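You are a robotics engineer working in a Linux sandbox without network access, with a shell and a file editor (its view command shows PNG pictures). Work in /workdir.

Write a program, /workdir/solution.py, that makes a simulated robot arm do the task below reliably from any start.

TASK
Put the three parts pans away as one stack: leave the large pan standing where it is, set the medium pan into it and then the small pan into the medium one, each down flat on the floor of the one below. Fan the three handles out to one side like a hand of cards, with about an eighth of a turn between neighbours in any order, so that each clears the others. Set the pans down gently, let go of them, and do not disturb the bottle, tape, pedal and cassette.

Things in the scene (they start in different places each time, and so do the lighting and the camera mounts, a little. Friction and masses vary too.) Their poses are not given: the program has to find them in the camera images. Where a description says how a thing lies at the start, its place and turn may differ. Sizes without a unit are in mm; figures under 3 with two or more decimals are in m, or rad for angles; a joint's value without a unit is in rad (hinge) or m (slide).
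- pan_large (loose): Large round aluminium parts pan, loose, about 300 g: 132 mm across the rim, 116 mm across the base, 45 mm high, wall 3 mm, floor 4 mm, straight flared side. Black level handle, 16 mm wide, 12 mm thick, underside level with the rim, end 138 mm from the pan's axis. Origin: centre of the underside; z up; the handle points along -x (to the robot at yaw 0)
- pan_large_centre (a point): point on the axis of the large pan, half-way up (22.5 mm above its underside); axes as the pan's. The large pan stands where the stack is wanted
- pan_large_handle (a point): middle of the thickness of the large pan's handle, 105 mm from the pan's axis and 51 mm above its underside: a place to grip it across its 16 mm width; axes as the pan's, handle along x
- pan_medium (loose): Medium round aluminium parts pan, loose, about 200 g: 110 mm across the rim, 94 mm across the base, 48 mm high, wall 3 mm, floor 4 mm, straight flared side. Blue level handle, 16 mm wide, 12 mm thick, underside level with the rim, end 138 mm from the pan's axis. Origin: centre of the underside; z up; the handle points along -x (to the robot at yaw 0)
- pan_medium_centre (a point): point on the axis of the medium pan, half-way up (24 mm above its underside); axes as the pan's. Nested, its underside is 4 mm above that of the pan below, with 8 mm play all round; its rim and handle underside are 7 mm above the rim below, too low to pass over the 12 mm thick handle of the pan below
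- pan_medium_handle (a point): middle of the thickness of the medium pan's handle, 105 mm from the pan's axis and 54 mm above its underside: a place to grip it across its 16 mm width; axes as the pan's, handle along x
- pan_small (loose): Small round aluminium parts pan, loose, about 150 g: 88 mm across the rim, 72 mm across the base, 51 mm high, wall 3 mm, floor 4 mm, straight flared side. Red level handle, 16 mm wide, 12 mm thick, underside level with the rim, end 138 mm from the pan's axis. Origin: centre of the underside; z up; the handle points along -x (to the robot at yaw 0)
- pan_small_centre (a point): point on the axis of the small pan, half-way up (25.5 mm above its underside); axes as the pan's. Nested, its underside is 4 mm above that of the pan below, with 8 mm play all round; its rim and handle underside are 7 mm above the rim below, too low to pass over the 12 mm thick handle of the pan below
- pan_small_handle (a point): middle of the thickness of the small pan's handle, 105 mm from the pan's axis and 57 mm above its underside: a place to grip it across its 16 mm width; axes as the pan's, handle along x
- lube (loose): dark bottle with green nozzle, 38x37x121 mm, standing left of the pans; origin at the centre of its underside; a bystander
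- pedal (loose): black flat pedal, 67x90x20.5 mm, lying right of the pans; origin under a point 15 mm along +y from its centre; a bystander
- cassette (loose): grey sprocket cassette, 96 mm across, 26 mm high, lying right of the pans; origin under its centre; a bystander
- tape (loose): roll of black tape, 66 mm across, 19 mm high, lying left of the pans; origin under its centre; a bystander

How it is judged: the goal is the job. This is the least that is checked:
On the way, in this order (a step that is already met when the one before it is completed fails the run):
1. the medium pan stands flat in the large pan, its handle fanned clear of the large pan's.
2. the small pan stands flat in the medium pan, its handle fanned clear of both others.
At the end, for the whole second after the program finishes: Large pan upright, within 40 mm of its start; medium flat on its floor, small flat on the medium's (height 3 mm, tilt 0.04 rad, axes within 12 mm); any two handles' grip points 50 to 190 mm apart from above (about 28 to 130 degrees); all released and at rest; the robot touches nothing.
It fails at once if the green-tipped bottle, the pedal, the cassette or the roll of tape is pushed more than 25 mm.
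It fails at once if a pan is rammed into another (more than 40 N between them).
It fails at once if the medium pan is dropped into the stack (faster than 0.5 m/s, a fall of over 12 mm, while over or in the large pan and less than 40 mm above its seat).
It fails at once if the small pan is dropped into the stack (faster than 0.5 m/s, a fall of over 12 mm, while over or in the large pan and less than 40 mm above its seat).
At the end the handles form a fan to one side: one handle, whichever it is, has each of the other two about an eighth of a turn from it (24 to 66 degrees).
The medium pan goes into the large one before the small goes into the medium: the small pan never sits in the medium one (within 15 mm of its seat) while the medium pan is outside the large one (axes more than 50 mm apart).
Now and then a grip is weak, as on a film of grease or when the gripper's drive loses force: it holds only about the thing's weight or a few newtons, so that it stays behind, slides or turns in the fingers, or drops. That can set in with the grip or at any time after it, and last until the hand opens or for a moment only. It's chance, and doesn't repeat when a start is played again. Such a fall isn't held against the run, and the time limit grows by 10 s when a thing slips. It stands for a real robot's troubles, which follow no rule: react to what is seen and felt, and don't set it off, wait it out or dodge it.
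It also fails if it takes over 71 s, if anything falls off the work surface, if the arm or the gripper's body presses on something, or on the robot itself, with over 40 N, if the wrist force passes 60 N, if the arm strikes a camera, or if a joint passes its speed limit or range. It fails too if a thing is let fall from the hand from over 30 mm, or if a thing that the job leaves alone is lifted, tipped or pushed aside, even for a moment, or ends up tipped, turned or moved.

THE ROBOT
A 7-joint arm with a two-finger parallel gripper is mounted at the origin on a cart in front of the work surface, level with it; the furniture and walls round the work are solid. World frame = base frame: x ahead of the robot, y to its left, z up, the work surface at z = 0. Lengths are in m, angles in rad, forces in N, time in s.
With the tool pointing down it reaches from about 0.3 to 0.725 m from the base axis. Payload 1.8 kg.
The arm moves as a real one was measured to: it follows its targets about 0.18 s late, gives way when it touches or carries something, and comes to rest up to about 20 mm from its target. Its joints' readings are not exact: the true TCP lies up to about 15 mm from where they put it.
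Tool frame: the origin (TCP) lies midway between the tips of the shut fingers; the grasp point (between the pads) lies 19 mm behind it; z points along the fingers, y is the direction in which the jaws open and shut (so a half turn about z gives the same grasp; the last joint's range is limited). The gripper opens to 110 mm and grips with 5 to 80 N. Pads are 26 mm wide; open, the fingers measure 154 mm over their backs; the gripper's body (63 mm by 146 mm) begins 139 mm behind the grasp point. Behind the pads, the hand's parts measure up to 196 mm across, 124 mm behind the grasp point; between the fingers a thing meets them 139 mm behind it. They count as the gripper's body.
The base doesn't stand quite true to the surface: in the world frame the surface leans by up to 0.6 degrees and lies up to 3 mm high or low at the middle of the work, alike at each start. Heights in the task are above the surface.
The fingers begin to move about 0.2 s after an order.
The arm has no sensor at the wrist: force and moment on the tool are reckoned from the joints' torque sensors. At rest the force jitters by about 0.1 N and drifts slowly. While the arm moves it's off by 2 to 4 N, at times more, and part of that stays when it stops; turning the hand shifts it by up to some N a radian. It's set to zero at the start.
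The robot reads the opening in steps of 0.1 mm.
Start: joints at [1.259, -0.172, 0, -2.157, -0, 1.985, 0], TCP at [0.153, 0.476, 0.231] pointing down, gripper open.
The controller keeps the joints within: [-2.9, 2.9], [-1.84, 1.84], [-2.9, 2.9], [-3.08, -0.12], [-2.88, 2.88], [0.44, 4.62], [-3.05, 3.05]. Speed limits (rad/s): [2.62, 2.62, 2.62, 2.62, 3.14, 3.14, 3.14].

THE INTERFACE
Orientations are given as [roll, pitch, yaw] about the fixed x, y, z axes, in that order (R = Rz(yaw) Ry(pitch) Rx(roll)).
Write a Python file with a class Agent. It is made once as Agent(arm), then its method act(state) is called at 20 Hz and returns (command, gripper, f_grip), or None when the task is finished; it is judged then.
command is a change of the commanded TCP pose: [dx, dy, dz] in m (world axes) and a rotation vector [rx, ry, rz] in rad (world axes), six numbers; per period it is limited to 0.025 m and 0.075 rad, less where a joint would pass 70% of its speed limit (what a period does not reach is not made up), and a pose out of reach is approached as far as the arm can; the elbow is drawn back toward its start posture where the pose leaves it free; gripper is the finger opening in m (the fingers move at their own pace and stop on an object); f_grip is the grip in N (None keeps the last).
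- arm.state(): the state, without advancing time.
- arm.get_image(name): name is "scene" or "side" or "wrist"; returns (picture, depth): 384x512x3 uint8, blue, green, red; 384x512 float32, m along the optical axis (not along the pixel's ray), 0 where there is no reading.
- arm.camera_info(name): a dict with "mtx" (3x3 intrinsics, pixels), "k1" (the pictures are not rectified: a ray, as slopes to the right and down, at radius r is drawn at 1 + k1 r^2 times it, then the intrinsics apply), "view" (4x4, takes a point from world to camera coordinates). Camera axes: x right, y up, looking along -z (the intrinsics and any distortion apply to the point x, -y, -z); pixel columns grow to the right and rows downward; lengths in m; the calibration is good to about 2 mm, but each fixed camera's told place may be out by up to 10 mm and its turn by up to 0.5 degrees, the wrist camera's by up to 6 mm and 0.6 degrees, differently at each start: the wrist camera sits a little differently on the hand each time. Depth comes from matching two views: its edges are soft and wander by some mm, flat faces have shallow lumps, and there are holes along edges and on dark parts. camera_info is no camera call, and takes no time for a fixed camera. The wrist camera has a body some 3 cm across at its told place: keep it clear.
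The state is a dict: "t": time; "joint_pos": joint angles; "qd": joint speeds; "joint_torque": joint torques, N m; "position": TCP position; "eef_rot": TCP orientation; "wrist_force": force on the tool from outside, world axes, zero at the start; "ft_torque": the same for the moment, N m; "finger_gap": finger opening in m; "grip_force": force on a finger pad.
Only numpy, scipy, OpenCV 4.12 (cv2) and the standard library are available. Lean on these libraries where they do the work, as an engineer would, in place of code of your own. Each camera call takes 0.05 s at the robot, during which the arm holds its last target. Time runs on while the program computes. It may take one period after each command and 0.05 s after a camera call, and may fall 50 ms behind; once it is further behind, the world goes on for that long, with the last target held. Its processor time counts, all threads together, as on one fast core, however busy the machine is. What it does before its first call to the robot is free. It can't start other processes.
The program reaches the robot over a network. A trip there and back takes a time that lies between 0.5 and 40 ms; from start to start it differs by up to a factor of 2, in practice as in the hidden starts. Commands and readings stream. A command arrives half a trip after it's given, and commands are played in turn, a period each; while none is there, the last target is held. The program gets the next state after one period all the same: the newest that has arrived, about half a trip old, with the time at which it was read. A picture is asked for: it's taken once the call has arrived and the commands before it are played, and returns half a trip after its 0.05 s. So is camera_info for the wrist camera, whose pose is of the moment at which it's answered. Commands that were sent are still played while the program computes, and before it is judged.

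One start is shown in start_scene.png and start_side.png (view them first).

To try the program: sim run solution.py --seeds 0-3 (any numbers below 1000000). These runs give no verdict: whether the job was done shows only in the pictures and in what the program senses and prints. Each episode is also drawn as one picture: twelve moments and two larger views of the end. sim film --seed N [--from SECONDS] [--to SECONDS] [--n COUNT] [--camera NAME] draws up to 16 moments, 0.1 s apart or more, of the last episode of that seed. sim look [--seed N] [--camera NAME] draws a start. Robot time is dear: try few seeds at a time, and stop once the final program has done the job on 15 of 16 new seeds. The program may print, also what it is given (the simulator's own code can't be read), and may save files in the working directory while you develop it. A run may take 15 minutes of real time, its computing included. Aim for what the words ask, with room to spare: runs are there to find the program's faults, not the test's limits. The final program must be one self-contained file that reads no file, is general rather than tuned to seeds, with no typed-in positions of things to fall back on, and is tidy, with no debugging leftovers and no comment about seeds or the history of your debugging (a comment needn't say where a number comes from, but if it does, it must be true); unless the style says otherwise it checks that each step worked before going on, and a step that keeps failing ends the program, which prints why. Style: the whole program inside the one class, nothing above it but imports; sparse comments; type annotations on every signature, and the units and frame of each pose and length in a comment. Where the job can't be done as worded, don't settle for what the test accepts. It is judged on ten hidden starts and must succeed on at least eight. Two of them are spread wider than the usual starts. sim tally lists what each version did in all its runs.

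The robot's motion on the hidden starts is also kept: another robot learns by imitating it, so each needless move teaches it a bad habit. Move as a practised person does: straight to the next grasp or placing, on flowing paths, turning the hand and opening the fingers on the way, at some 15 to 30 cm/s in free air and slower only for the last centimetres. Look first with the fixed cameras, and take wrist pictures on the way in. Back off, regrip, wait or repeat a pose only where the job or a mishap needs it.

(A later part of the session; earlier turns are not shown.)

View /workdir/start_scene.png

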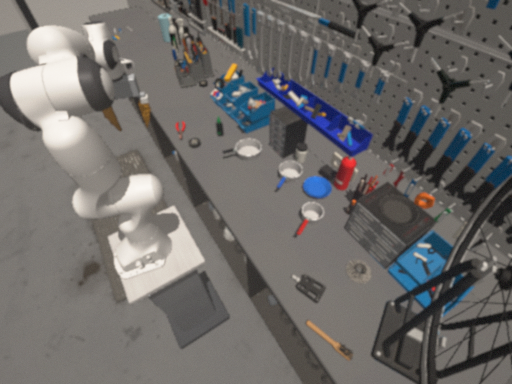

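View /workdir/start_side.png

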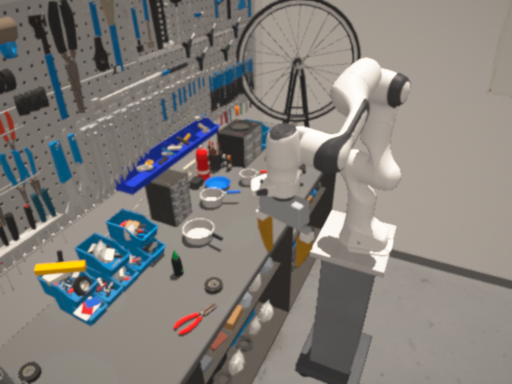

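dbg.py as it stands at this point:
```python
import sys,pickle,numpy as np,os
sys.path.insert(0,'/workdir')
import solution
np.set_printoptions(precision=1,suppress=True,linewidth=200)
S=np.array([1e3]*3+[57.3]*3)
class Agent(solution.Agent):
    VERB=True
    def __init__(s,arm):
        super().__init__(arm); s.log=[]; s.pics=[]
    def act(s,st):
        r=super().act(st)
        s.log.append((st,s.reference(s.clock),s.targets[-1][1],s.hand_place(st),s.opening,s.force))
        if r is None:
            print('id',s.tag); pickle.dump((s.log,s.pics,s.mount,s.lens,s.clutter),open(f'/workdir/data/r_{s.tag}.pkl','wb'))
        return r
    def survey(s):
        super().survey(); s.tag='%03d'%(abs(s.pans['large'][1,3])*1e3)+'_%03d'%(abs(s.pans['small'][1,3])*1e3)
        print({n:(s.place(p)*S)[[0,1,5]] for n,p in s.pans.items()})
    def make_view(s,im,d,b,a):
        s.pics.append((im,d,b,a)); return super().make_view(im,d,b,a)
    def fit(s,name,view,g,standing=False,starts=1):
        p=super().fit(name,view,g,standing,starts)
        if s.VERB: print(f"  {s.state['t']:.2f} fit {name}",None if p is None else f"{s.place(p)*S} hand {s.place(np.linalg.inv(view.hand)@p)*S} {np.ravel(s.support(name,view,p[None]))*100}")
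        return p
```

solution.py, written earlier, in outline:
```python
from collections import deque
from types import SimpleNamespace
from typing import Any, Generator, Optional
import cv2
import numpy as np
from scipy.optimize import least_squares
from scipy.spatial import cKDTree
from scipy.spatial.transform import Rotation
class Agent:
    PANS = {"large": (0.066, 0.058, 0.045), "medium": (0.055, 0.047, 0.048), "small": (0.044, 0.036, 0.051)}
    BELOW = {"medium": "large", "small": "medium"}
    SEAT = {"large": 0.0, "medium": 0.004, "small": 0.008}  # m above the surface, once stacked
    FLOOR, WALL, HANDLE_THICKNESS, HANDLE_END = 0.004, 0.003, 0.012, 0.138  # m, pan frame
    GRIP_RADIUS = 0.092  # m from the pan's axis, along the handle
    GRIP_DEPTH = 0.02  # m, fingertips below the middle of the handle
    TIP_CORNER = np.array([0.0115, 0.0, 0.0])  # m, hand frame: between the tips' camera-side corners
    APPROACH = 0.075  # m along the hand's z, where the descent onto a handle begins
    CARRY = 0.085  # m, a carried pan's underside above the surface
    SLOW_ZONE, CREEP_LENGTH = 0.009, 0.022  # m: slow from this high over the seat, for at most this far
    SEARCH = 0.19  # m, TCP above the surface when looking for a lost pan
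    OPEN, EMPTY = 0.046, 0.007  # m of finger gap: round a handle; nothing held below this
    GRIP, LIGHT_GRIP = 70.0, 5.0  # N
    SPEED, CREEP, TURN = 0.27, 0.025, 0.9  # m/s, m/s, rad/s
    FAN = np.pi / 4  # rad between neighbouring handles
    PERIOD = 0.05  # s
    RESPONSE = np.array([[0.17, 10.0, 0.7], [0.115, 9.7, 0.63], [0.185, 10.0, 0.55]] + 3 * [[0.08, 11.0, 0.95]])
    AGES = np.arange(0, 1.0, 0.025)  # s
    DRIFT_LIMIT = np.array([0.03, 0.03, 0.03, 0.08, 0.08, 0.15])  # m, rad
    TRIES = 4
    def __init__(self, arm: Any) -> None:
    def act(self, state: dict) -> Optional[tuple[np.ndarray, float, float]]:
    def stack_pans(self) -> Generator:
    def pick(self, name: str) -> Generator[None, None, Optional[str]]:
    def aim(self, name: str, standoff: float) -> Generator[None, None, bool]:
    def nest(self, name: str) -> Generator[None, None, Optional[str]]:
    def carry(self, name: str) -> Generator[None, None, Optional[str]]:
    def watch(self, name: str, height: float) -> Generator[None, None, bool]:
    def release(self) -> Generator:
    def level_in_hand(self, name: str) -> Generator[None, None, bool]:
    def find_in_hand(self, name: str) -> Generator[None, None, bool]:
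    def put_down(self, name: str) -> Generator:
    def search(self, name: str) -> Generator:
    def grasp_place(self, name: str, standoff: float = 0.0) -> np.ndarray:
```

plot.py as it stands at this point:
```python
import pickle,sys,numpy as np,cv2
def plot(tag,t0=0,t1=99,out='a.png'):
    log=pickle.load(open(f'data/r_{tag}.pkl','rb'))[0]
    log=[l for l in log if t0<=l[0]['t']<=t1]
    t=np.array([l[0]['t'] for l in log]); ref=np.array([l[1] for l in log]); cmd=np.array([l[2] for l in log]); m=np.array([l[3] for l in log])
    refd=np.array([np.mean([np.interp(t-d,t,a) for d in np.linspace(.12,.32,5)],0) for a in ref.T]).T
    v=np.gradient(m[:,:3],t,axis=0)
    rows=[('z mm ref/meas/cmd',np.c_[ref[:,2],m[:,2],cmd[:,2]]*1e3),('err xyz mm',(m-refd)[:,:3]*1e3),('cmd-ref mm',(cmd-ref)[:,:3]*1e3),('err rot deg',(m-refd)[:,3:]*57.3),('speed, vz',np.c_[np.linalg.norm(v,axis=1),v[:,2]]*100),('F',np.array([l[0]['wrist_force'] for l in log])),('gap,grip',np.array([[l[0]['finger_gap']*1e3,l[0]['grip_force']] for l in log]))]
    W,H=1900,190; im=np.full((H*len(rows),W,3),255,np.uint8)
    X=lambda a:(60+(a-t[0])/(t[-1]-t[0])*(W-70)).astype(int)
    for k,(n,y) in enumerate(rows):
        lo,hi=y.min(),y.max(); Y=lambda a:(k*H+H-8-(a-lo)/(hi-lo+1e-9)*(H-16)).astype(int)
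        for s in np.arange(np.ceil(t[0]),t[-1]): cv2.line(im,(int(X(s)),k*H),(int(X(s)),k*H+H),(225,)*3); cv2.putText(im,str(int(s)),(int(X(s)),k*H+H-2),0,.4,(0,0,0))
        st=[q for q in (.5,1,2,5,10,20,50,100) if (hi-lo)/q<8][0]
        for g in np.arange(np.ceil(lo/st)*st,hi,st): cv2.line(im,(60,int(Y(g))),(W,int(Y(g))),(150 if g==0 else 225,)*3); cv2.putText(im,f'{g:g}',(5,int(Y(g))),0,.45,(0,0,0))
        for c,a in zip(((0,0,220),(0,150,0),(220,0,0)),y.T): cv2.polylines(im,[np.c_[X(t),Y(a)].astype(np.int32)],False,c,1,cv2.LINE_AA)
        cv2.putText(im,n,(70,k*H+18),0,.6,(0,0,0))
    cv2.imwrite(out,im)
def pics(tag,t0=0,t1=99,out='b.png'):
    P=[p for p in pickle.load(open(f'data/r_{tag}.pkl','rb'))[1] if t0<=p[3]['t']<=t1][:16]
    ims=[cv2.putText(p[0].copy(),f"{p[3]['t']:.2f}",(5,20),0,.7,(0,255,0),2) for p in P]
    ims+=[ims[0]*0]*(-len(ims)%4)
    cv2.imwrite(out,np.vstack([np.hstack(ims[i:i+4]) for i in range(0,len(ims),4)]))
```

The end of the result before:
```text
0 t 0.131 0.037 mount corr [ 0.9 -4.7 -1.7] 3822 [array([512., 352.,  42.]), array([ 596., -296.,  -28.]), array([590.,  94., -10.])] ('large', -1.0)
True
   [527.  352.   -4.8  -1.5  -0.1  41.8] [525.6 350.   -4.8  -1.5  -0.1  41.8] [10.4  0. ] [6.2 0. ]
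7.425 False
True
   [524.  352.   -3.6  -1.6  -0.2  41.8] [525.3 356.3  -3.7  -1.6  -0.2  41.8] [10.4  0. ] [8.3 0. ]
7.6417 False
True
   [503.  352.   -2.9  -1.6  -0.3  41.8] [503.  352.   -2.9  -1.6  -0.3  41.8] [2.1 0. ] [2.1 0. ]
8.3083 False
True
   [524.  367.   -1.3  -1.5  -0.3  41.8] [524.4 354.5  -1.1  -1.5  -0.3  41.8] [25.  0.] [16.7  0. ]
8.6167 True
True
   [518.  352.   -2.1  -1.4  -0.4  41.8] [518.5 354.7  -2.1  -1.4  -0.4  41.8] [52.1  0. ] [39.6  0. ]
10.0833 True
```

```bash
cd /workdir; rm data/r_*; sed -i 's/np.linspace(.12,.32,5)/np.linspace(.17,.37,5)/' plot.py; sim run dbg.py --seeds 2-4
```

```text
seed 2: ran (17.6 s, 0.13 s of it while the program computed)
  peaks (forces smoothed over 0.04 s; joint_speed as a share of its limit): {'wrist_N': 3.56, 'joint_speed': 0.42}
  printed:
    {'large': array([584.,  19., -10.]), 'medium': array([563., 421., -20.]), 'small': array([ 620., -254.,  -40.])}
      2.01 fit medium None
      2.27 fit medium None
      2.55 fit medium [582.5 411.    4.6  -0.1  -1.7 -17.4] hand [ 130.2   -2.1 -113.5    0.2   -1.3   -3.2] [50.  0.]
      3.02 fit medium [582.1 411.    3.6  -0.2  -1.6 -17.3] hand [ 102.9   -0.7 -100.7   -0.3   -0.8    2. ] [66.7  0. ]
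      4.19 fit medium [580.8 414.1   3.8  -0.2  -1.6 -16.5] hand [ 87.3  -0.7 -33.2   0.    0.    0.7] [68.8  0. ]
      4.36 fit medium [579.9 416.8   7.2  -0.5   2.7 -16.4] hand [ 82.5  -2.3 -41.1  -1.    4.9   0.5] [70.8  0. ]
      5.23 fit medium [597.4 291.4  84.1  -1.    1.6  -1.9] hand [ 80.5  -2.1 -43.7  -0.8   6.7   0.5] [68.8  0. ]
      5.70 fit medium [603.5 188.   89.6  -0.2   0.7  11.7] hand [ 80.4  -2.2 -43.6  -0.9   6.8   0.6] [68.8  0. ]
      5.75 fit large [604.1  10.1   5.6  -0.9  -1.4  -9.6] hand [  38.3 -178.  -121.1   -3.8    4.   -20.7] [37.5  0. ]
      6.12 fit medium [603.9  94.3  90.8   0.1  -0.1  23.6] hand [ 80.4  -2.2 -43.7  -1.    6.8   0.6] [68.8  0. ]
      6.17 fit large [603.    7.1   3.   -1.2  -1.3  -9.6] hand [  35.5  -83.7 -125.1   -5.9    4.   -32.6] [62.5  0. ]
      6.34 fit medium [603.8  45.7  91.3  -0.7  -0.4  29.7] hand [ 80.3  -2.  -43.7  -0.8   7.    0.6] [68.8  0. ]
      6.39 fit large [602.7   6.1   1.3  -1.3  -1.2 -10.5] hand [  48.8  -36.4 -130.4   -6.1    4.4  -39.7] [35.4  0. ]
      7.01 fit medium [599.2   9.8  47.3  -1.2  -0.2  34.8] hand [ 80.4  -2.  -43.7  -0.8   6.8   0.7] [68.8  0. ]
      7.06 fit large [597.4   6.9  -0.1  -1.4  -1.   -8.3] hand [ 71.5  -3.1 -90.4  -5.9   4.4 -42.5] [10.4  2.1]
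      7.23 fit medium [599.    8.   17.7  -1.5   0.8  34.7] hand [ 80.3  -2.1 -44.   -0.9   7.    0.6] [68.8  0. ]
      7.28 fit large [601.    8.2   0.4  -1.3  -1.1  -8.2] hand [ 80.2  -2.9 -61.4  -5.1   3.9 -42.4] [62.5  0. ]
      8.55 fit medium [605.1  10.2   3.6  -1.4   0.3  35.1] hand [ 82.   -2.5 -42.2  -0.9   7.6  -1. ] [66.7  0. ]
      8.60 fit large [600.5   9.   -0.1  -1.3  -1.   -7.9] hand [ 77.1  -0.6 -45.3  -6.    4.7 -44.3] [64.6  0. ]
    8.6 s: medium pan nested, 4.8 mm off centre, tilt 0.004 rad, -0.3 mm from its seat, handle gaps [43.] degrees
      9.57 fit small None
      10.04 fit small [ 633.5 -274.3    5.7   -0.9   -1.1  -38.8] hand [ 103.  -119.4 -112.1   -2.3    1.2  -29. ] [43.8  0. ]
      10.72 fit small [ 631.2 -275.5    2.2   -1.4   -1.1  -38.2] hand [  93.2   -1.6 -108.3   -0.3   -0.    -1.3] [87.5  0. ]
      12.28 fit small [ 630.5 -264.6   38.2   -0.3    1.2  -36.9] hand [ 84.    1.2 -38.7   0.3   2.5   1.7] [77.1  0. ]
      13.16 fit small [612.  -81.7  83.   -1.5  -0.7 -47.4] hand [ 84.2   1.2 -38.7   0.1   2.5   1.8] [77.1  0. ]
      13.21 fit medium [608.5  10.    4.8  -1.7   0.2  35.9] hand [   8.2   60.5 -111.3    1.6   -1.    85.1] [52.1  0. ]
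      13.38 fit small [606.8 -30.9  86.4  -0.8  -1.5 -50. ] hand [ 84.3   1.4 -38.6   0.3   2.3   1.8] [77.1  0. ]
      13.43 fit medium [609.1   8.9   6.2  -1.6   0.1  35.4] hand [  49.1   29.2 -116.2    2.2   -0.8   87.1] [45.8  0. ]
      14.04 fit small [604.2   9.9  49.4  -0.3  -1.9 -53. ] hand [ 84.4   1.1 -38.7   0.    2.2   1.7] [75.  0.]
      14.09 fit medium [609.   13.2   7.   -1.5  -0.1  35.8] hand [ 81.5   7.1 -80.9   2.7  -0.4  90.5] [37.5  0. ]
      14.27 fit small [604.9   8.4  23.   -0.5  -1.2 -53. ] hand [ 84.    1.3 -38.9   0.3   2.5   1.8] [79.2  0. ]
      14.32 fit medium [608.8  13.3   7.1  -1.4  -0.2  35.5] hand [ 81.2   7.4 -54.7   2.3  -0.8  90.2] [43.8  0. ]
      15.63 fit small [612.8  11.6  11.    0.7  -1.2 -54. ] hand [ 86.1   2.3 -35.6   0.7   3.1   0.8] [75.  0.]
      15.68 fit medium [608.7  14.1   6.6  -1.4  -0.2  35.5] hand [ 81.3   0.3 -39.7   2.9  -0.1  90.3] [66.7  0. ]
      15.68 fit large [603.8  12.8   2.5  -0.9  -1.1  -8.5] hand [ 79.2  -4.4 -43.6   2.1   2.   46.4] [64.6  0. ]
    15.7 s: small pan nested, 5.0 mm off centre, tilt 0.010 rad, +0.3 mm from its seat, handle gaps [46. 44.] degrees
    id 019_254
seed 3: ran (18.78 s, 0.13 s of it while the program computed)
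  peaks (forces smoothed over 0.04 s; joint_speed as a share of its limit): {'wrist_N': 4.05, 'joint_speed': 0.35}
  printed:
    {'large': array([584., 307.,  10.]), 'medium': array([ 611., -224.,  -40.]), 'small': array([590., -29.,   0.])}
      3.23 fit medium None
      3.39 fit medium None
      3.61 fit medium [ 620.9 -234.7    2.2   -0.9   -1.1  -39.7] hand [ 126.7   -5.3 -108.6   -0.3   -1.    -2.6] [47.9  0. ]
      4.08 fit medium [ 620.9 -234.7    1.6   -0.9   -1.1  -39.7] hand [ 101.9    1.9 -100.3    0.    -0.7   -0. ] [62.5  0. ]
      5.63 fit medium [ 621.8 -222.4   52.9    0.2   -0.9  -36.5] hand [ 86.2   1.2 -32.    0.4   0.4   2. ] [68.8  0. ]
      6.40 fit medium [614.4 -43.2  84.   -0.3  -0.3 -37.3] hand [ 86.1   1.2 -32.    0.5   0.5   2. ] [68.8  0. ]
      6.87 fit medium [597.2  77.7  89.1  -0.2  -0.5 -36.7] hand [ 86.1   1.1 -31.9   0.4   0.5   2. ] [68.8  0. ]
      7.38 fit medium [584.9 210.8  92.6   0.1  -0.3 -35.7] hand [ 86.    1.1 -32.    0.4   0.6   1.9] [66.7  0. ]
      7.43 fit large [607.  313.8   1.3  -0.7  -1.4  10. ] hand [  39.2   96.7 -122.1    0.2   -1.    47.6] [68.8  0. ]
      7.65 fit medium [583.8 274.6  86.3   0.   -0.  -35. ] hand [ 86.2   1.2 -32.    0.4   0.4   2.1] [64.6  0. ]
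      7.70 fit large [607.9 314.5   2.3  -0.5  -1.6   7.8] hand [  80.8   48.1 -115.6    0.1   -1.5   44.8] [41.7  0. ]
      8.22 fit medium [596.  309.6  35.3  -0.6  -0.9 -36.6] hand [ 86.2   1.1 -32.    0.3   0.5   2. ] [66.7  0. ]
      8.27 fit large [606.4 316.4   2.6  -0.4  -1.6   7.9] hand [ 89.4  13.4 -64.7   1.2  -1.3  46.4] [29.2  0. ]
      8.43 fit medium [600.6 309.9  15.2  -0.3  -0.9 -37.1] hand [ 86.1   1.1 -32.1   0.4   0.4   2.1] [66.7  0. ]
      8.48 fit large [605.6 316.8   2.5  -0.3  -1.6   8.3] hand [ 85.3   9.7 -44.7   1.1  -1.1  47.5] [35.4  0. ]
      9.75 fit medium [610.7 316.8   6.2   0.9  -1.1 -38.8] hand [ 84.9   1.4 -32.1   0.3   1.5   0.2] [66.7  0. ]
      9.80 fit large [604.6 317.1   2.1  -0.3  -1.6   8. ] hand [ 79.8  -2.4 -35.9   1.2   0.7  47. ] [64.6  0. ]
    9.8 s: medium pan nested, 6.3 mm off centre, tilt 0.003 rad, -0.1 mm from its seat, handle gaps [47.] degrees
      11.42 fit small [604.8 -35.4   2.5  -0.8  -0.9   0.8] hand [ 107.2  -86.8 -110.6   -1.    -1.    11.9] [62.5  0. ]
      11.93 fit small [602.  -36.5   0.2  -0.9  -0.2   1.8] hand [  90.1   -3.4 -110.4   -1.3    0.6    2.6] [85.4  0. ]
      13.54 fit small [612.7 -32.7  37.2  -1.2   0.    4.3] hand [ 93.4   0.8 -38.1  -0.3   0.3   1.7] [62.5  0. ]
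      14.41 fit small [604.2 205.3  91.   -1.2  -0.9  35.9] hand [ 93.2   0.9 -38.1  -0.2   0.4   1.7] [66.7  0. ]
      14.46 fit medium [611.  310.2   2.1  -0.3  -1.3 -35. ] hand [ 155.7   85.2 -127.2   -1.2    0.   -69.3] [25.  0.]
      14.62 fit small [602.6 270.4  89.3  -0.9  -0.9  45.3] hand [ 93.3   1.  -38.1  -0.1   0.5   1.6] [62.5  0. ]
      14.68 fit medium None
      15.18 fit small [600.  306.5  45.   -0.5   1.2  52.7] hand [ 93.4   1.1 -38.1  -0.    0.2   1.7] [64.6  0. ]
      15.23 fit medium None
      15.40 fit small [606.1 307.6  22.   -0.7   1.1  52.8] hand [ 93.2   1.  -38.2  -0.1   0.4   1.6] [64.6  0. ]
      15.45 fit medium None
      16.82 fit small [615.1 311.9   8.1  -1.5   0.2  52.4] hand [ 95.1   1.5 -36.4   0.2   0.4   0.9] [60.4  0. ]
      16.87 fit medium [610.  312.8   4.    0.1  -1.3 -38.1] hand [ 92.6   6.2 -40.3  -0.1   0.4 -89.5] [56.2  0. ]
      16.87 fit large [603.7 313.3  -0.2  -0.9  -0.9   8.5] hand [ 89.1  11.6 -44.4   0.2   0.4 -43. ] [47.9  0. ]
    16.9 s: small pan nested, 5.2 mm off centre, tilt 0.006 rad, +0.0 mm from its seat, handle gaps [47. 44.] degrees
    id 307_029
seed 4: ran (16.8 s, 0.12 s of it while the program computed)
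  peaks (forces smoothed over 0.04 s; joint_speed as a share of its limit): {'wrist_N': 4.21, 'joint_speed': 0.42}
  printed:
    {'large': array([581.,  70., -44.]), 'medium': array([623., 256., -40.]), 'small': array([ 596., -284.,  -22.])}
      2.38 fit medium None
      2.64 fit medium None
      2.91 fit medium [650.7 253.5   3.5   0.5  -1.5 -37.2] hand [ 132.8   16.7 -112.5    0.6   -1.2   -2.7] [47.9  0. ]
      3.38 fit medium [650.3 253.    2.6   0.4  -1.5 -37.2] hand [ 104.    10.1 -101.9    0.1   -0.7    2. ] [62.5  0. ]
      4.94 fit medium [655.1 256.8  57.8   1.   -1.2 -34.9] hand [ 88.8  -0.6 -32.8  -0.1   0.6   1.2] [62.5  0. ]
      5.61 fit medium [636.3 138.3  84.4  -0.4   0.8 -14.5] hand [ 88.7  -0.4 -32.9   0.2   0.6   1.2] [64.6  0. ]
      5.66 fit large [607.2  64.7   2.6   0.1  -1.4 -44.8] hand [  81.   -78.2 -115.6    0.8   -1.3  -29. ] [45.8  0. ]
      5.82 fit medium [624.   96.3  88.4   0.1   0.6  -7.2] hand [ 88.8  -0.5 -32.8   0.    0.5   0.8] [64.6  0. ]
      5.87 fit large [606.4  65.1   1.6  -0.1  -1.4 -44.5] hand [  76.   -34.  -119.6   -0.    -1.6  -36.5] [35.4  0. ]
      6.43 fit medium [599.8  67.6  49.1  -0.7  -1.3   0.8] hand [ 88.8  -0.4 -32.8   0.1   0.4   1.3] [62.5  0. ]
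      6.48 fit large None
      6.70 fit medium [599.5  65.2  21.6  -1.2  -0.7   1.2] hand [ 88.6  -0.4 -32.9   0.    0.6   1.3] [64.6  0. ]
      6.75 fit large [603.5  66.9   1.6  -0.   -1.2 -43.8] hand [ 92.1   1.8 -53.   -0.1   0.6 -43.7] [22.9  0. ]
      7.91 fit medium [606.2  65.6   5.1  -0.7  -0.6  -0.5] hand [ 88.5  -0.6 -33.3   0.5   1.3  -0.5] [62.5  0. ]
      7.96 fit large [603.8  67.7   1.1  -0.   -1.2 -43.5] hand [ 86.    1.6 -37.1  -0.6   1.  -43.5] [58.3  0. ]
    8.0 s: medium pan nested, 3.3 mm off centre, tilt 0.005 rad, -0.1 mm from its seat, handle gaps [43.] degrees
      9.28 fit small [ 612.9 -297.2    4.6   -0.9   -0.9  -21. ] hand [ 124.9 -120.9 -115.    -0.5    0.    -6.4] [35.4  0. ]
      9.79 fit small [ 608.5 -297.4    1.3   -1.5   -0.2  -19.8] hand [  96.5   -3.6 -106.    -0.5   -0.3    1. ] [75.  0.]
      11.35 fit small [ 611.8 -290.6   40.    -1.1   -0.5  -16.3] hand [ 88.9   1.8 -36.    0.    0.2   2.3] [68.8  0. ]
      12.22 fit small [619.8 -82.3  83.8  -0.6   0.2  16.2] hand [ 89.1   1.8 -35.9  -0.    0.    2.2] [68.8  0. ]
      12.27 fit medium [604.1  56.3   0.   -1.6  -0.4   1.2] hand [ 107.7  140.9 -118.2   -0.9   -0.5  -12.8] [45.8  0. ]
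      12.43 fit small [613.9 -21.8  87.6  -0.7   0.1  27. ] hand [ 89.1   1.7 -35.9  -0.1  -0.    2.3] [68.8  0. ]
      12.48 fit medium [604.8  57.1   1.4  -1.6  -0.5   0.4] hand [ 114.1   78.  -121.3   -1.    -0.4  -24.4] [33.3  0. ]
      13.20 fit small [600.2  58.7  49.5  -1.6   0.6  45.3] hand [ 89.1   1.8 -35.9   0.    0.    2.3] [68.8  0. ]
      13.25 fit medium None
      13.42 fit small [600.5  58.   22.3  -1.3   1.   45.4] hand [ 89.    1.6 -36.   -0.2   0.1   2.2] [68.8  0. ]
      13.47 fit medium None
      14.83 fit small [607.8  57.7   7.2  -1.4   0.6  44. ] hand [ 90.1   2.  -34.9   0.3   0.1   0.8] [66.7  0. ]
      14.88 fit medium [605.5  61.5   3.4  -1.3  -0.7  -0.4] hand [ 91.    6.4 -38.6   0.3   0.1 -43.7] [58.3  0. ]
      14.88 fit large [603.2  64.3  -0.9  -0.4  -1.4 -43.4] hand [ 91.2  10.2 -42.7   0.1   0.3 -86.6] [52.1  0. ]
    14.9 s: small pan nested, 4.5 mm off centre, tilt 0.004 rad, -0.2 mm from its seat, handle gaps [43. 44.] degrees
    id 069_284
seed 2 drawn, picture: /workdir/pics/film_14_2.png
seed 3 drawn, picture: /workdir/pics/film_14_3.png
seed 4 drawn, picture: /workdir/pics/film_14_4.png
3 run
```

```bash
cd /workdir; python3 -c "
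from plot import *
plot('307_029');plot('019_254',out='c.png');pics('307_029',14,17)"
```

View /workdir/a.png

View /workdir/c.png

View /workdir/b.png

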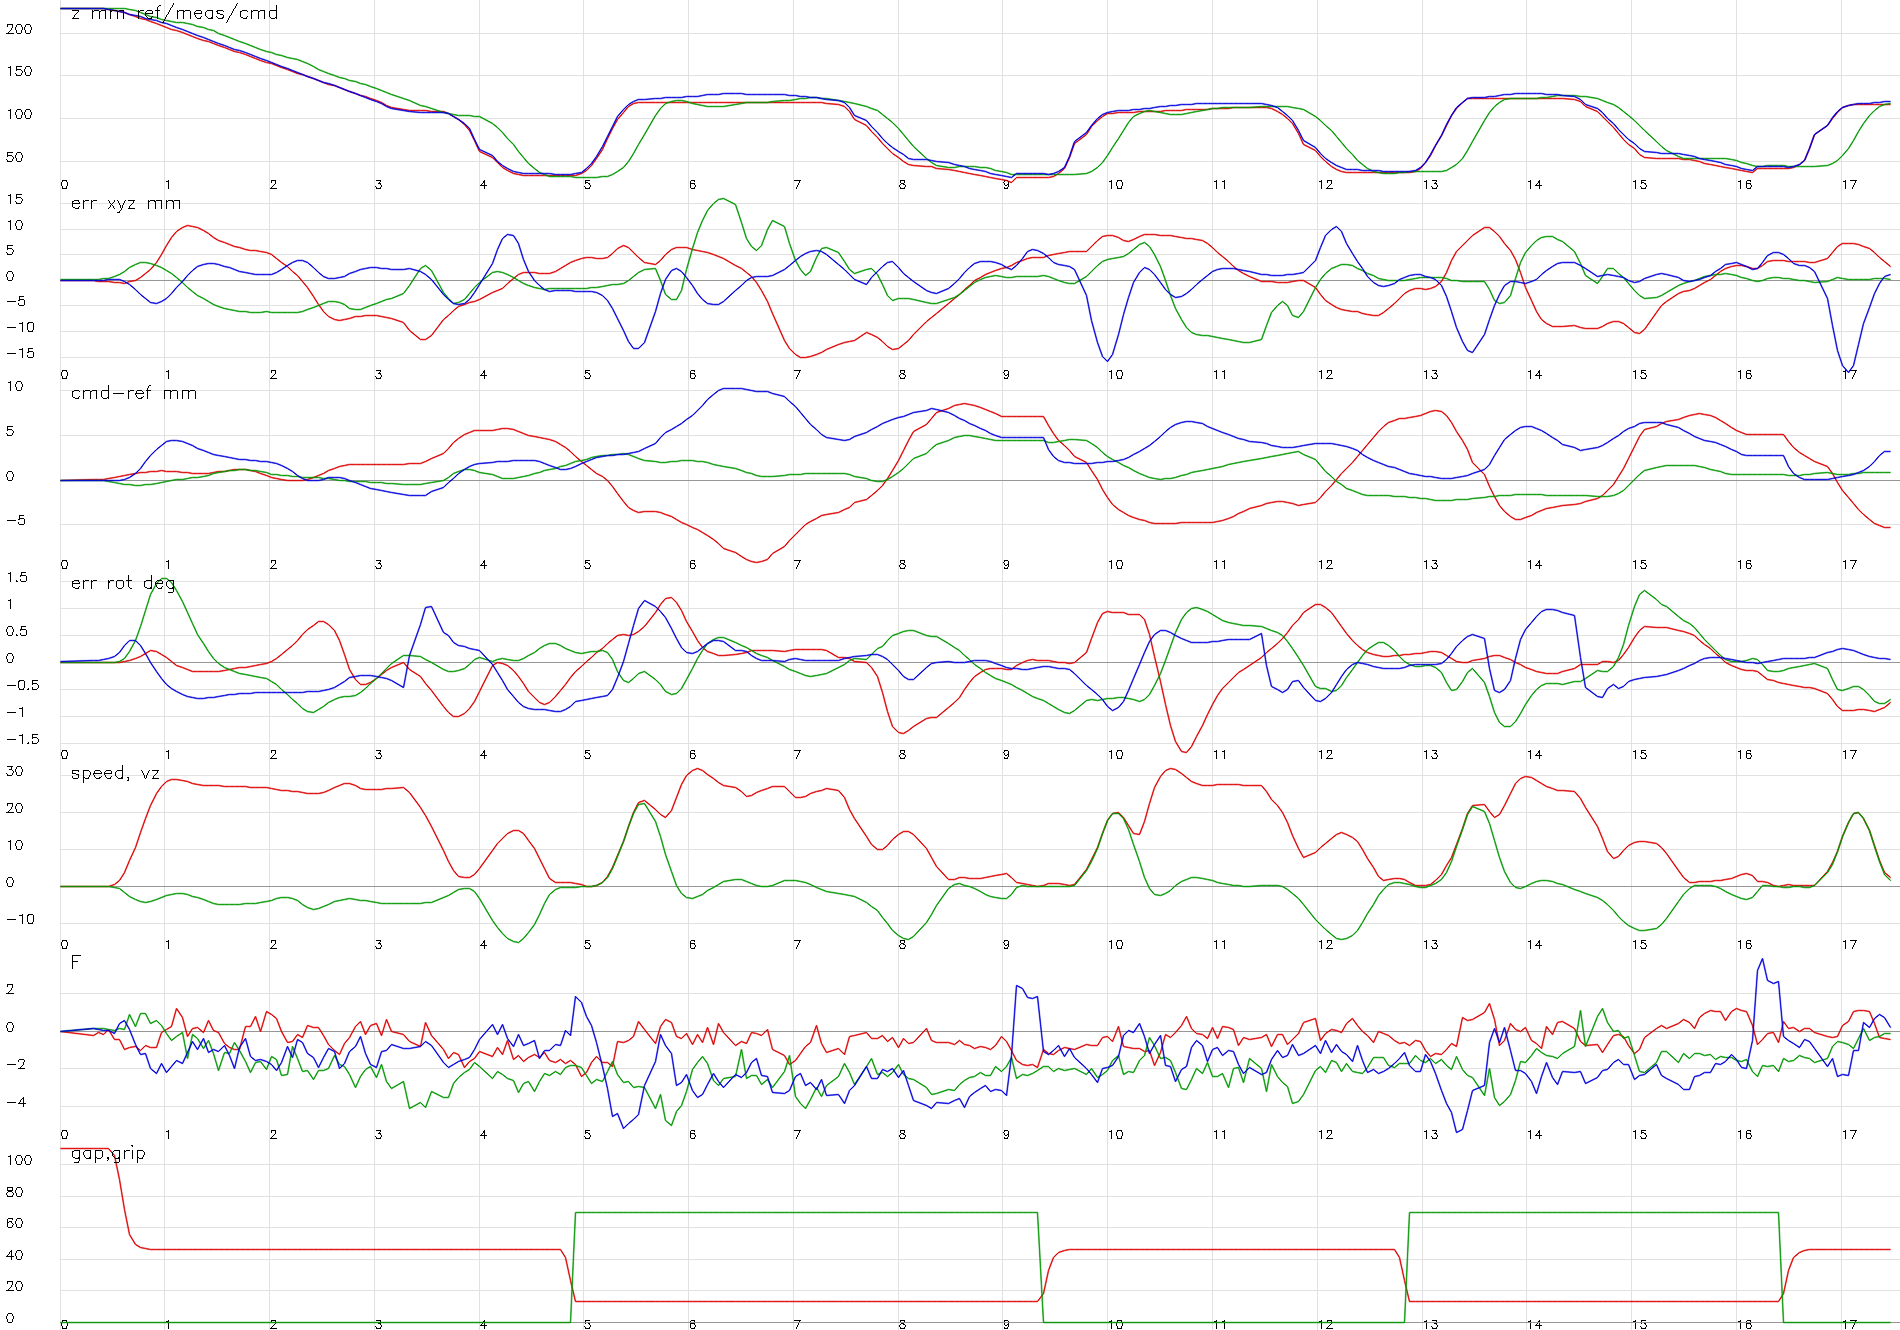

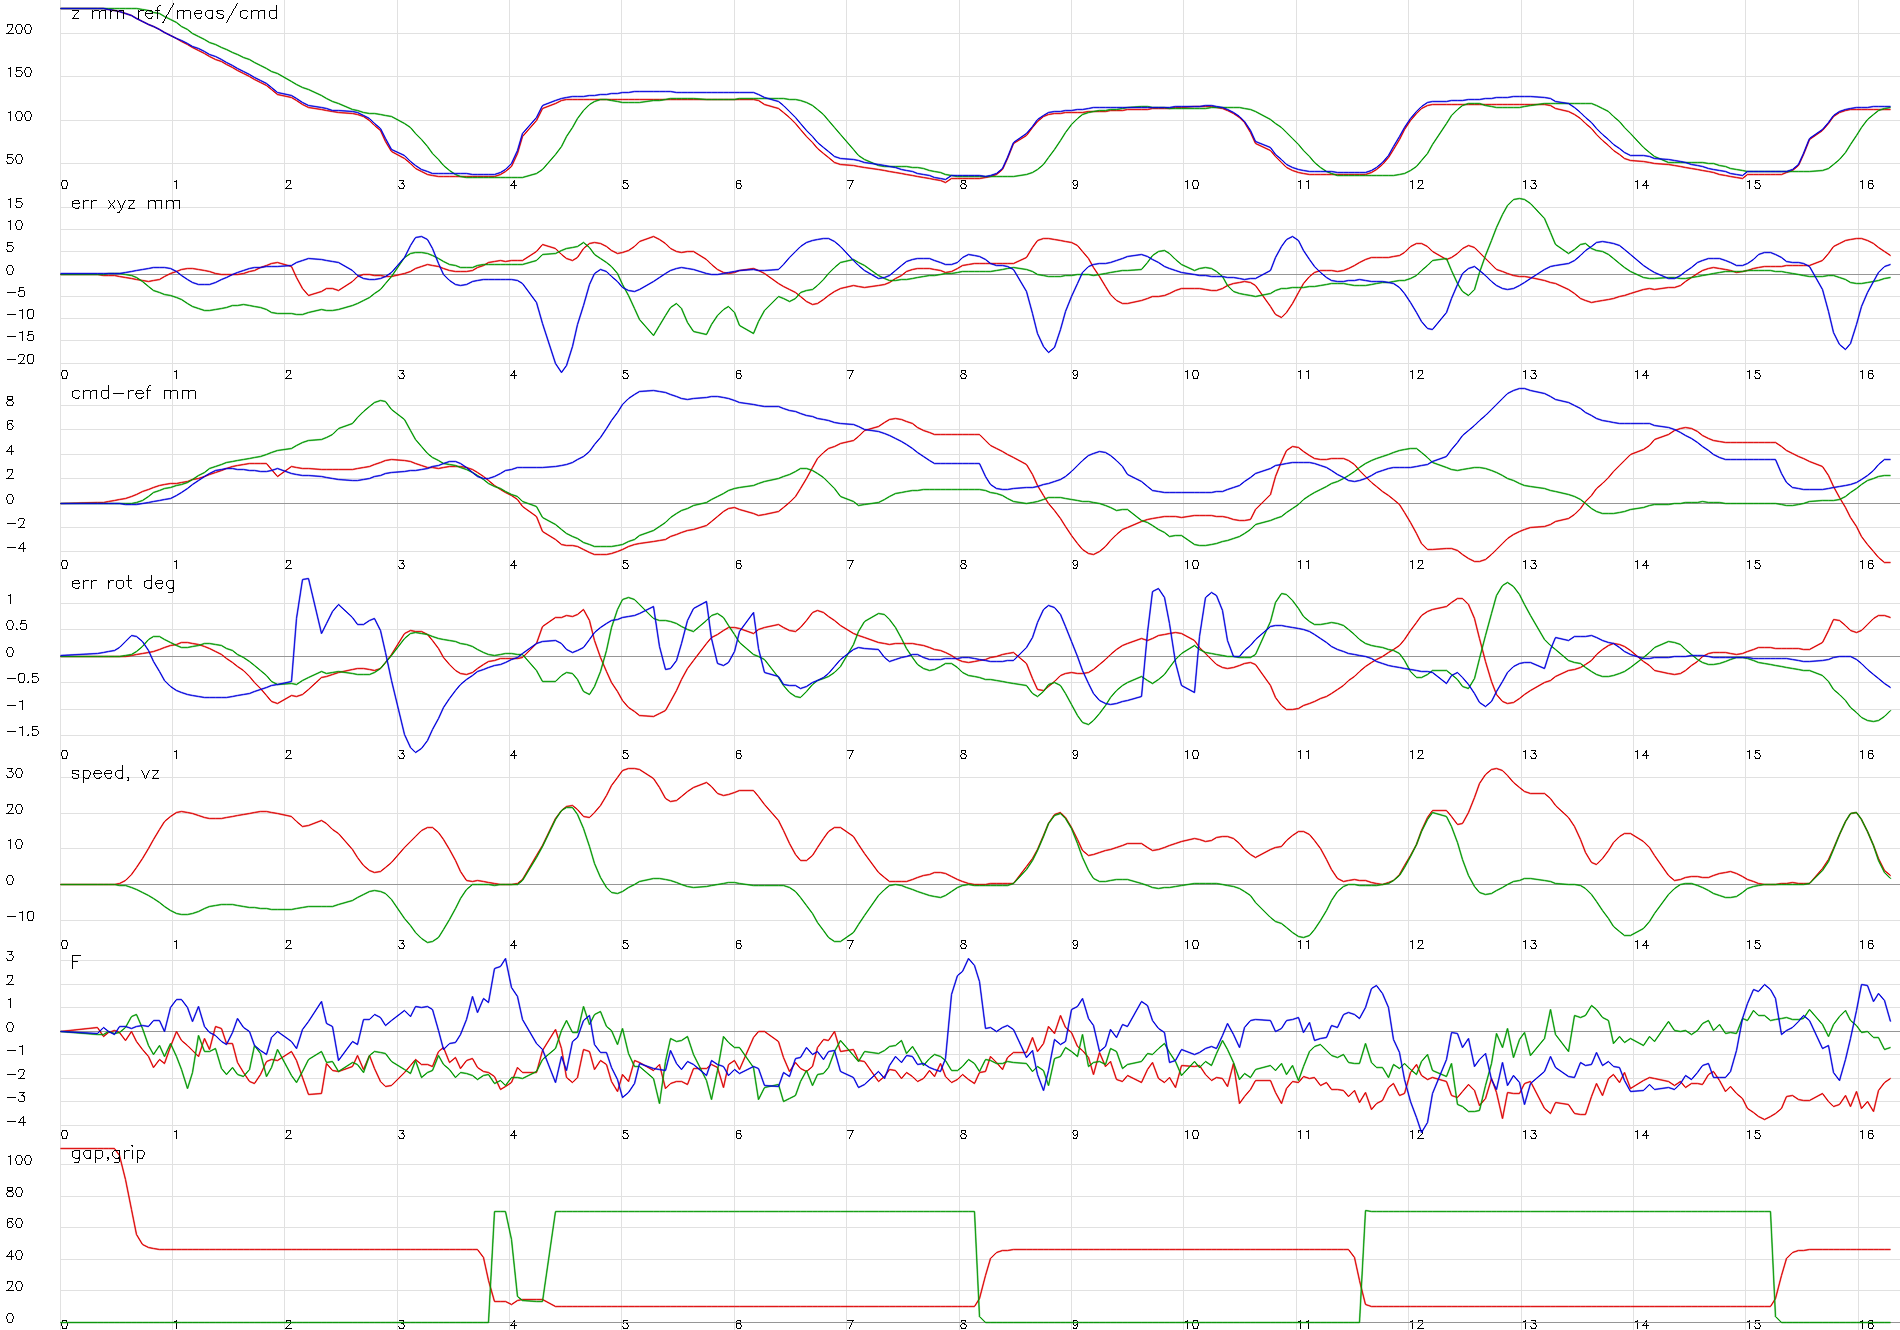

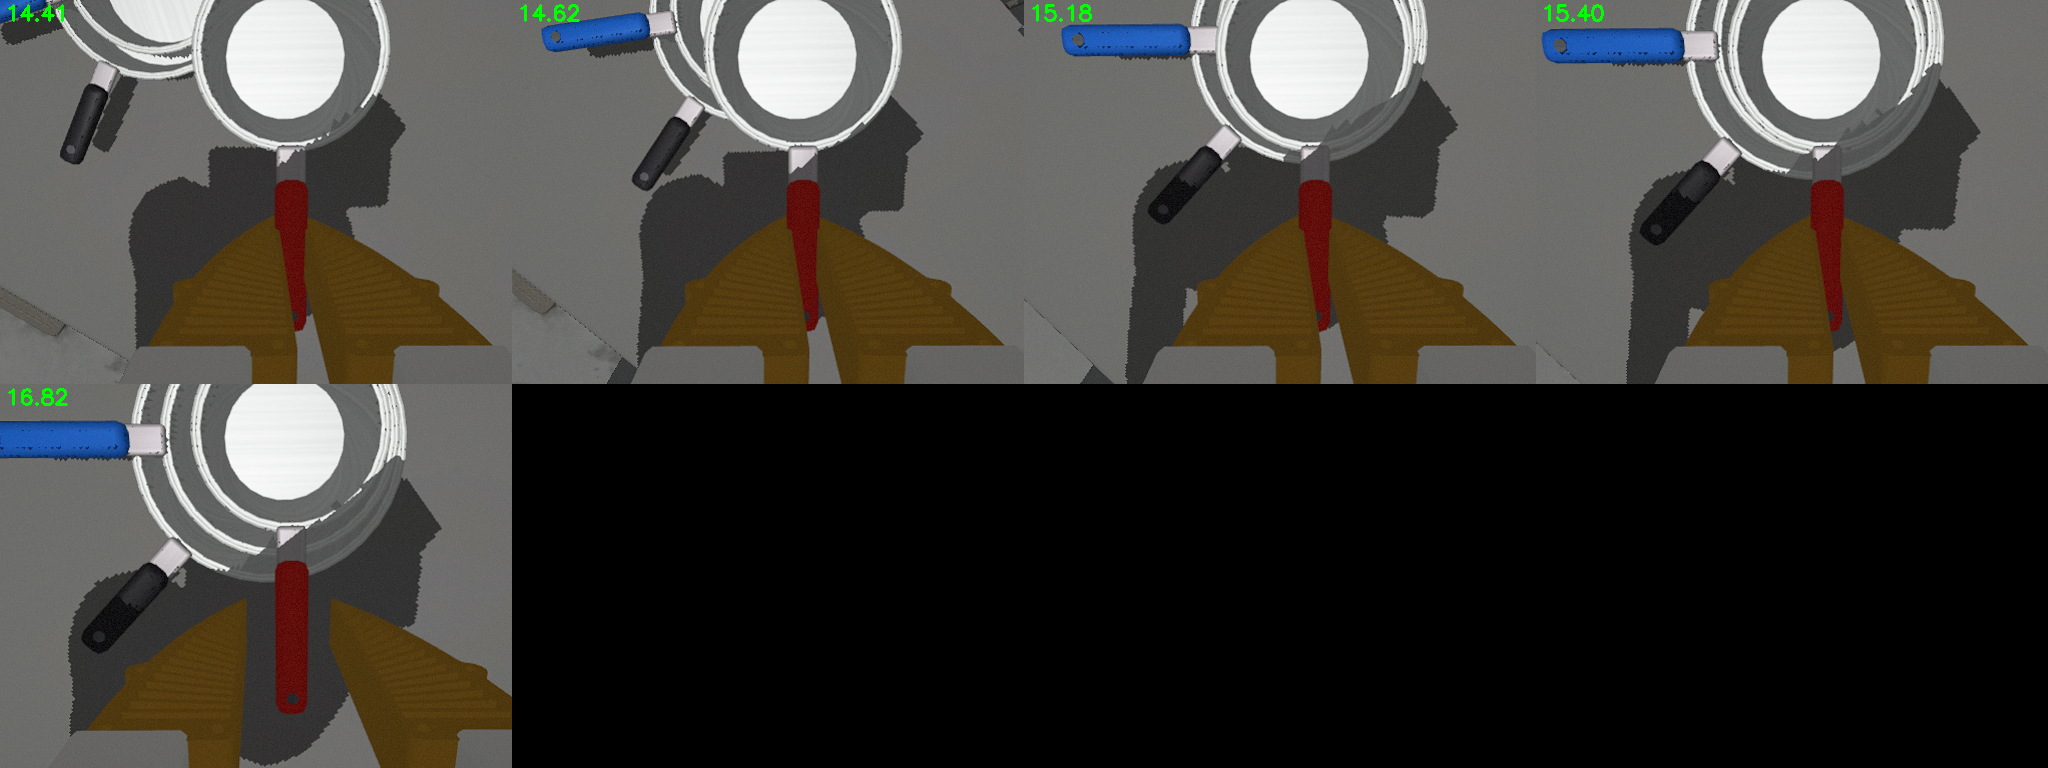

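```bash
cd /workdir; cat > id2.py <<'E'
import pickle,glob,numpy as np
from solution import Agent
np.set_printoptions(precision=3,suppress=True,linewidth=200)
a=Agent(None)
X=[];Y=[];X2=[]
for f in glob.glob('data/r_*.pkl'):
    log=pickle.load(open(f,'rb'))[0]
    t=np.array([l[0]['t'] for l in log]);c=np.array([l[2] for l in log]);m=np.array([l[3] for l in log]);g=np.array([l[0]['grip_force']>5 for l in log])*1.
    qd=np.array([l[0]['qd'] for l in log]); q=np.array([l[0]['joint_pos'] for l in log])
    cyl=lambda a:np.c_[np.hypot(a[:,0],a[:,1]),np.arctan2(a[:,1],a[:,0])*.55,a[:,2]]
    C=cyl(c);M=cyl(m)
    tt=np.c_[t-.0499,t].ravel()
    def at(d): return np.array([np.interp(t-d,tt,np.c_[np.r_[x[0],x[:-1]],x].ravel()) for x in C.T]).T
    past=np.array([at(d) for d in a.AGES]); pred=(past*a.memory[:,None,:3]).sum(0)
    v=(at(.1)-at(.4))/.3
    s=np.zeros_like(q)
    for i in range(1,len(q)):
        dq=q[i]-q[i-1]; s[i]=s[i-1]+(np.sign(dq)-s[i-1])*np.minimum(1,abs(dq)/.004)
    X.append(np.c_[v,np.tanh(v/.03),g,g*0+1]);X2.append(np.c_[v,s[:,[0,1,2,3,4,5]],g,g*0+1]);Y.append(M-pred)
X=np.vstack(X);X2=np.vstack(X2);Y=np.vstack(Y)
for A in(X[:,[0,1,2,6,7]],X,X2):
    w=np.linalg.lstsq(A,Y,rcond=None)[0];print(w.T*1e3,Y.std(0)*1e3,(Y-A@w).std(0)*1e3)
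E
python3 id2.py
```

```text
[[-23.911   2.922  32.036  -0.758  -0.807]
 [ 14.169   1.644  -1.519   0.742  -0.638]
 [ 23.219  -2.617  -4.672  -2.6    -2.694]] [4.678 2.418 3.333] [3.693 2.25  2.523]
[[ 14.038  -2.441 -14.294  -2.53    0.202   5.114  -0.235  -0.462]
 [ 11.354   8.573   2.808   0.213  -1.677  -0.343   1.036  -0.931]
 [ 19.977  -5.933  -1.928   0.224   0.926  -0.366  -2.823  -2.566]] [4.678 2.418 3.333] [3.326 2.192 2.506]
[[11.123 -1.577  5.56   0.101 -2.533  0.248 -1.574  0.378 -2.827 -0.716  0.423]
 [12.98   0.917 -3.351 -0.208  0.452  0.031 -0.322 -1.198 -0.515  0.051 -0.672]
 [12.776 -4.494 14.905  0.364  2.16   0.244 -0.766  0.239  0.545 -2.915 -3.085]] [4.678 2.418 3.333] [2.155 1.978 1.897]
```

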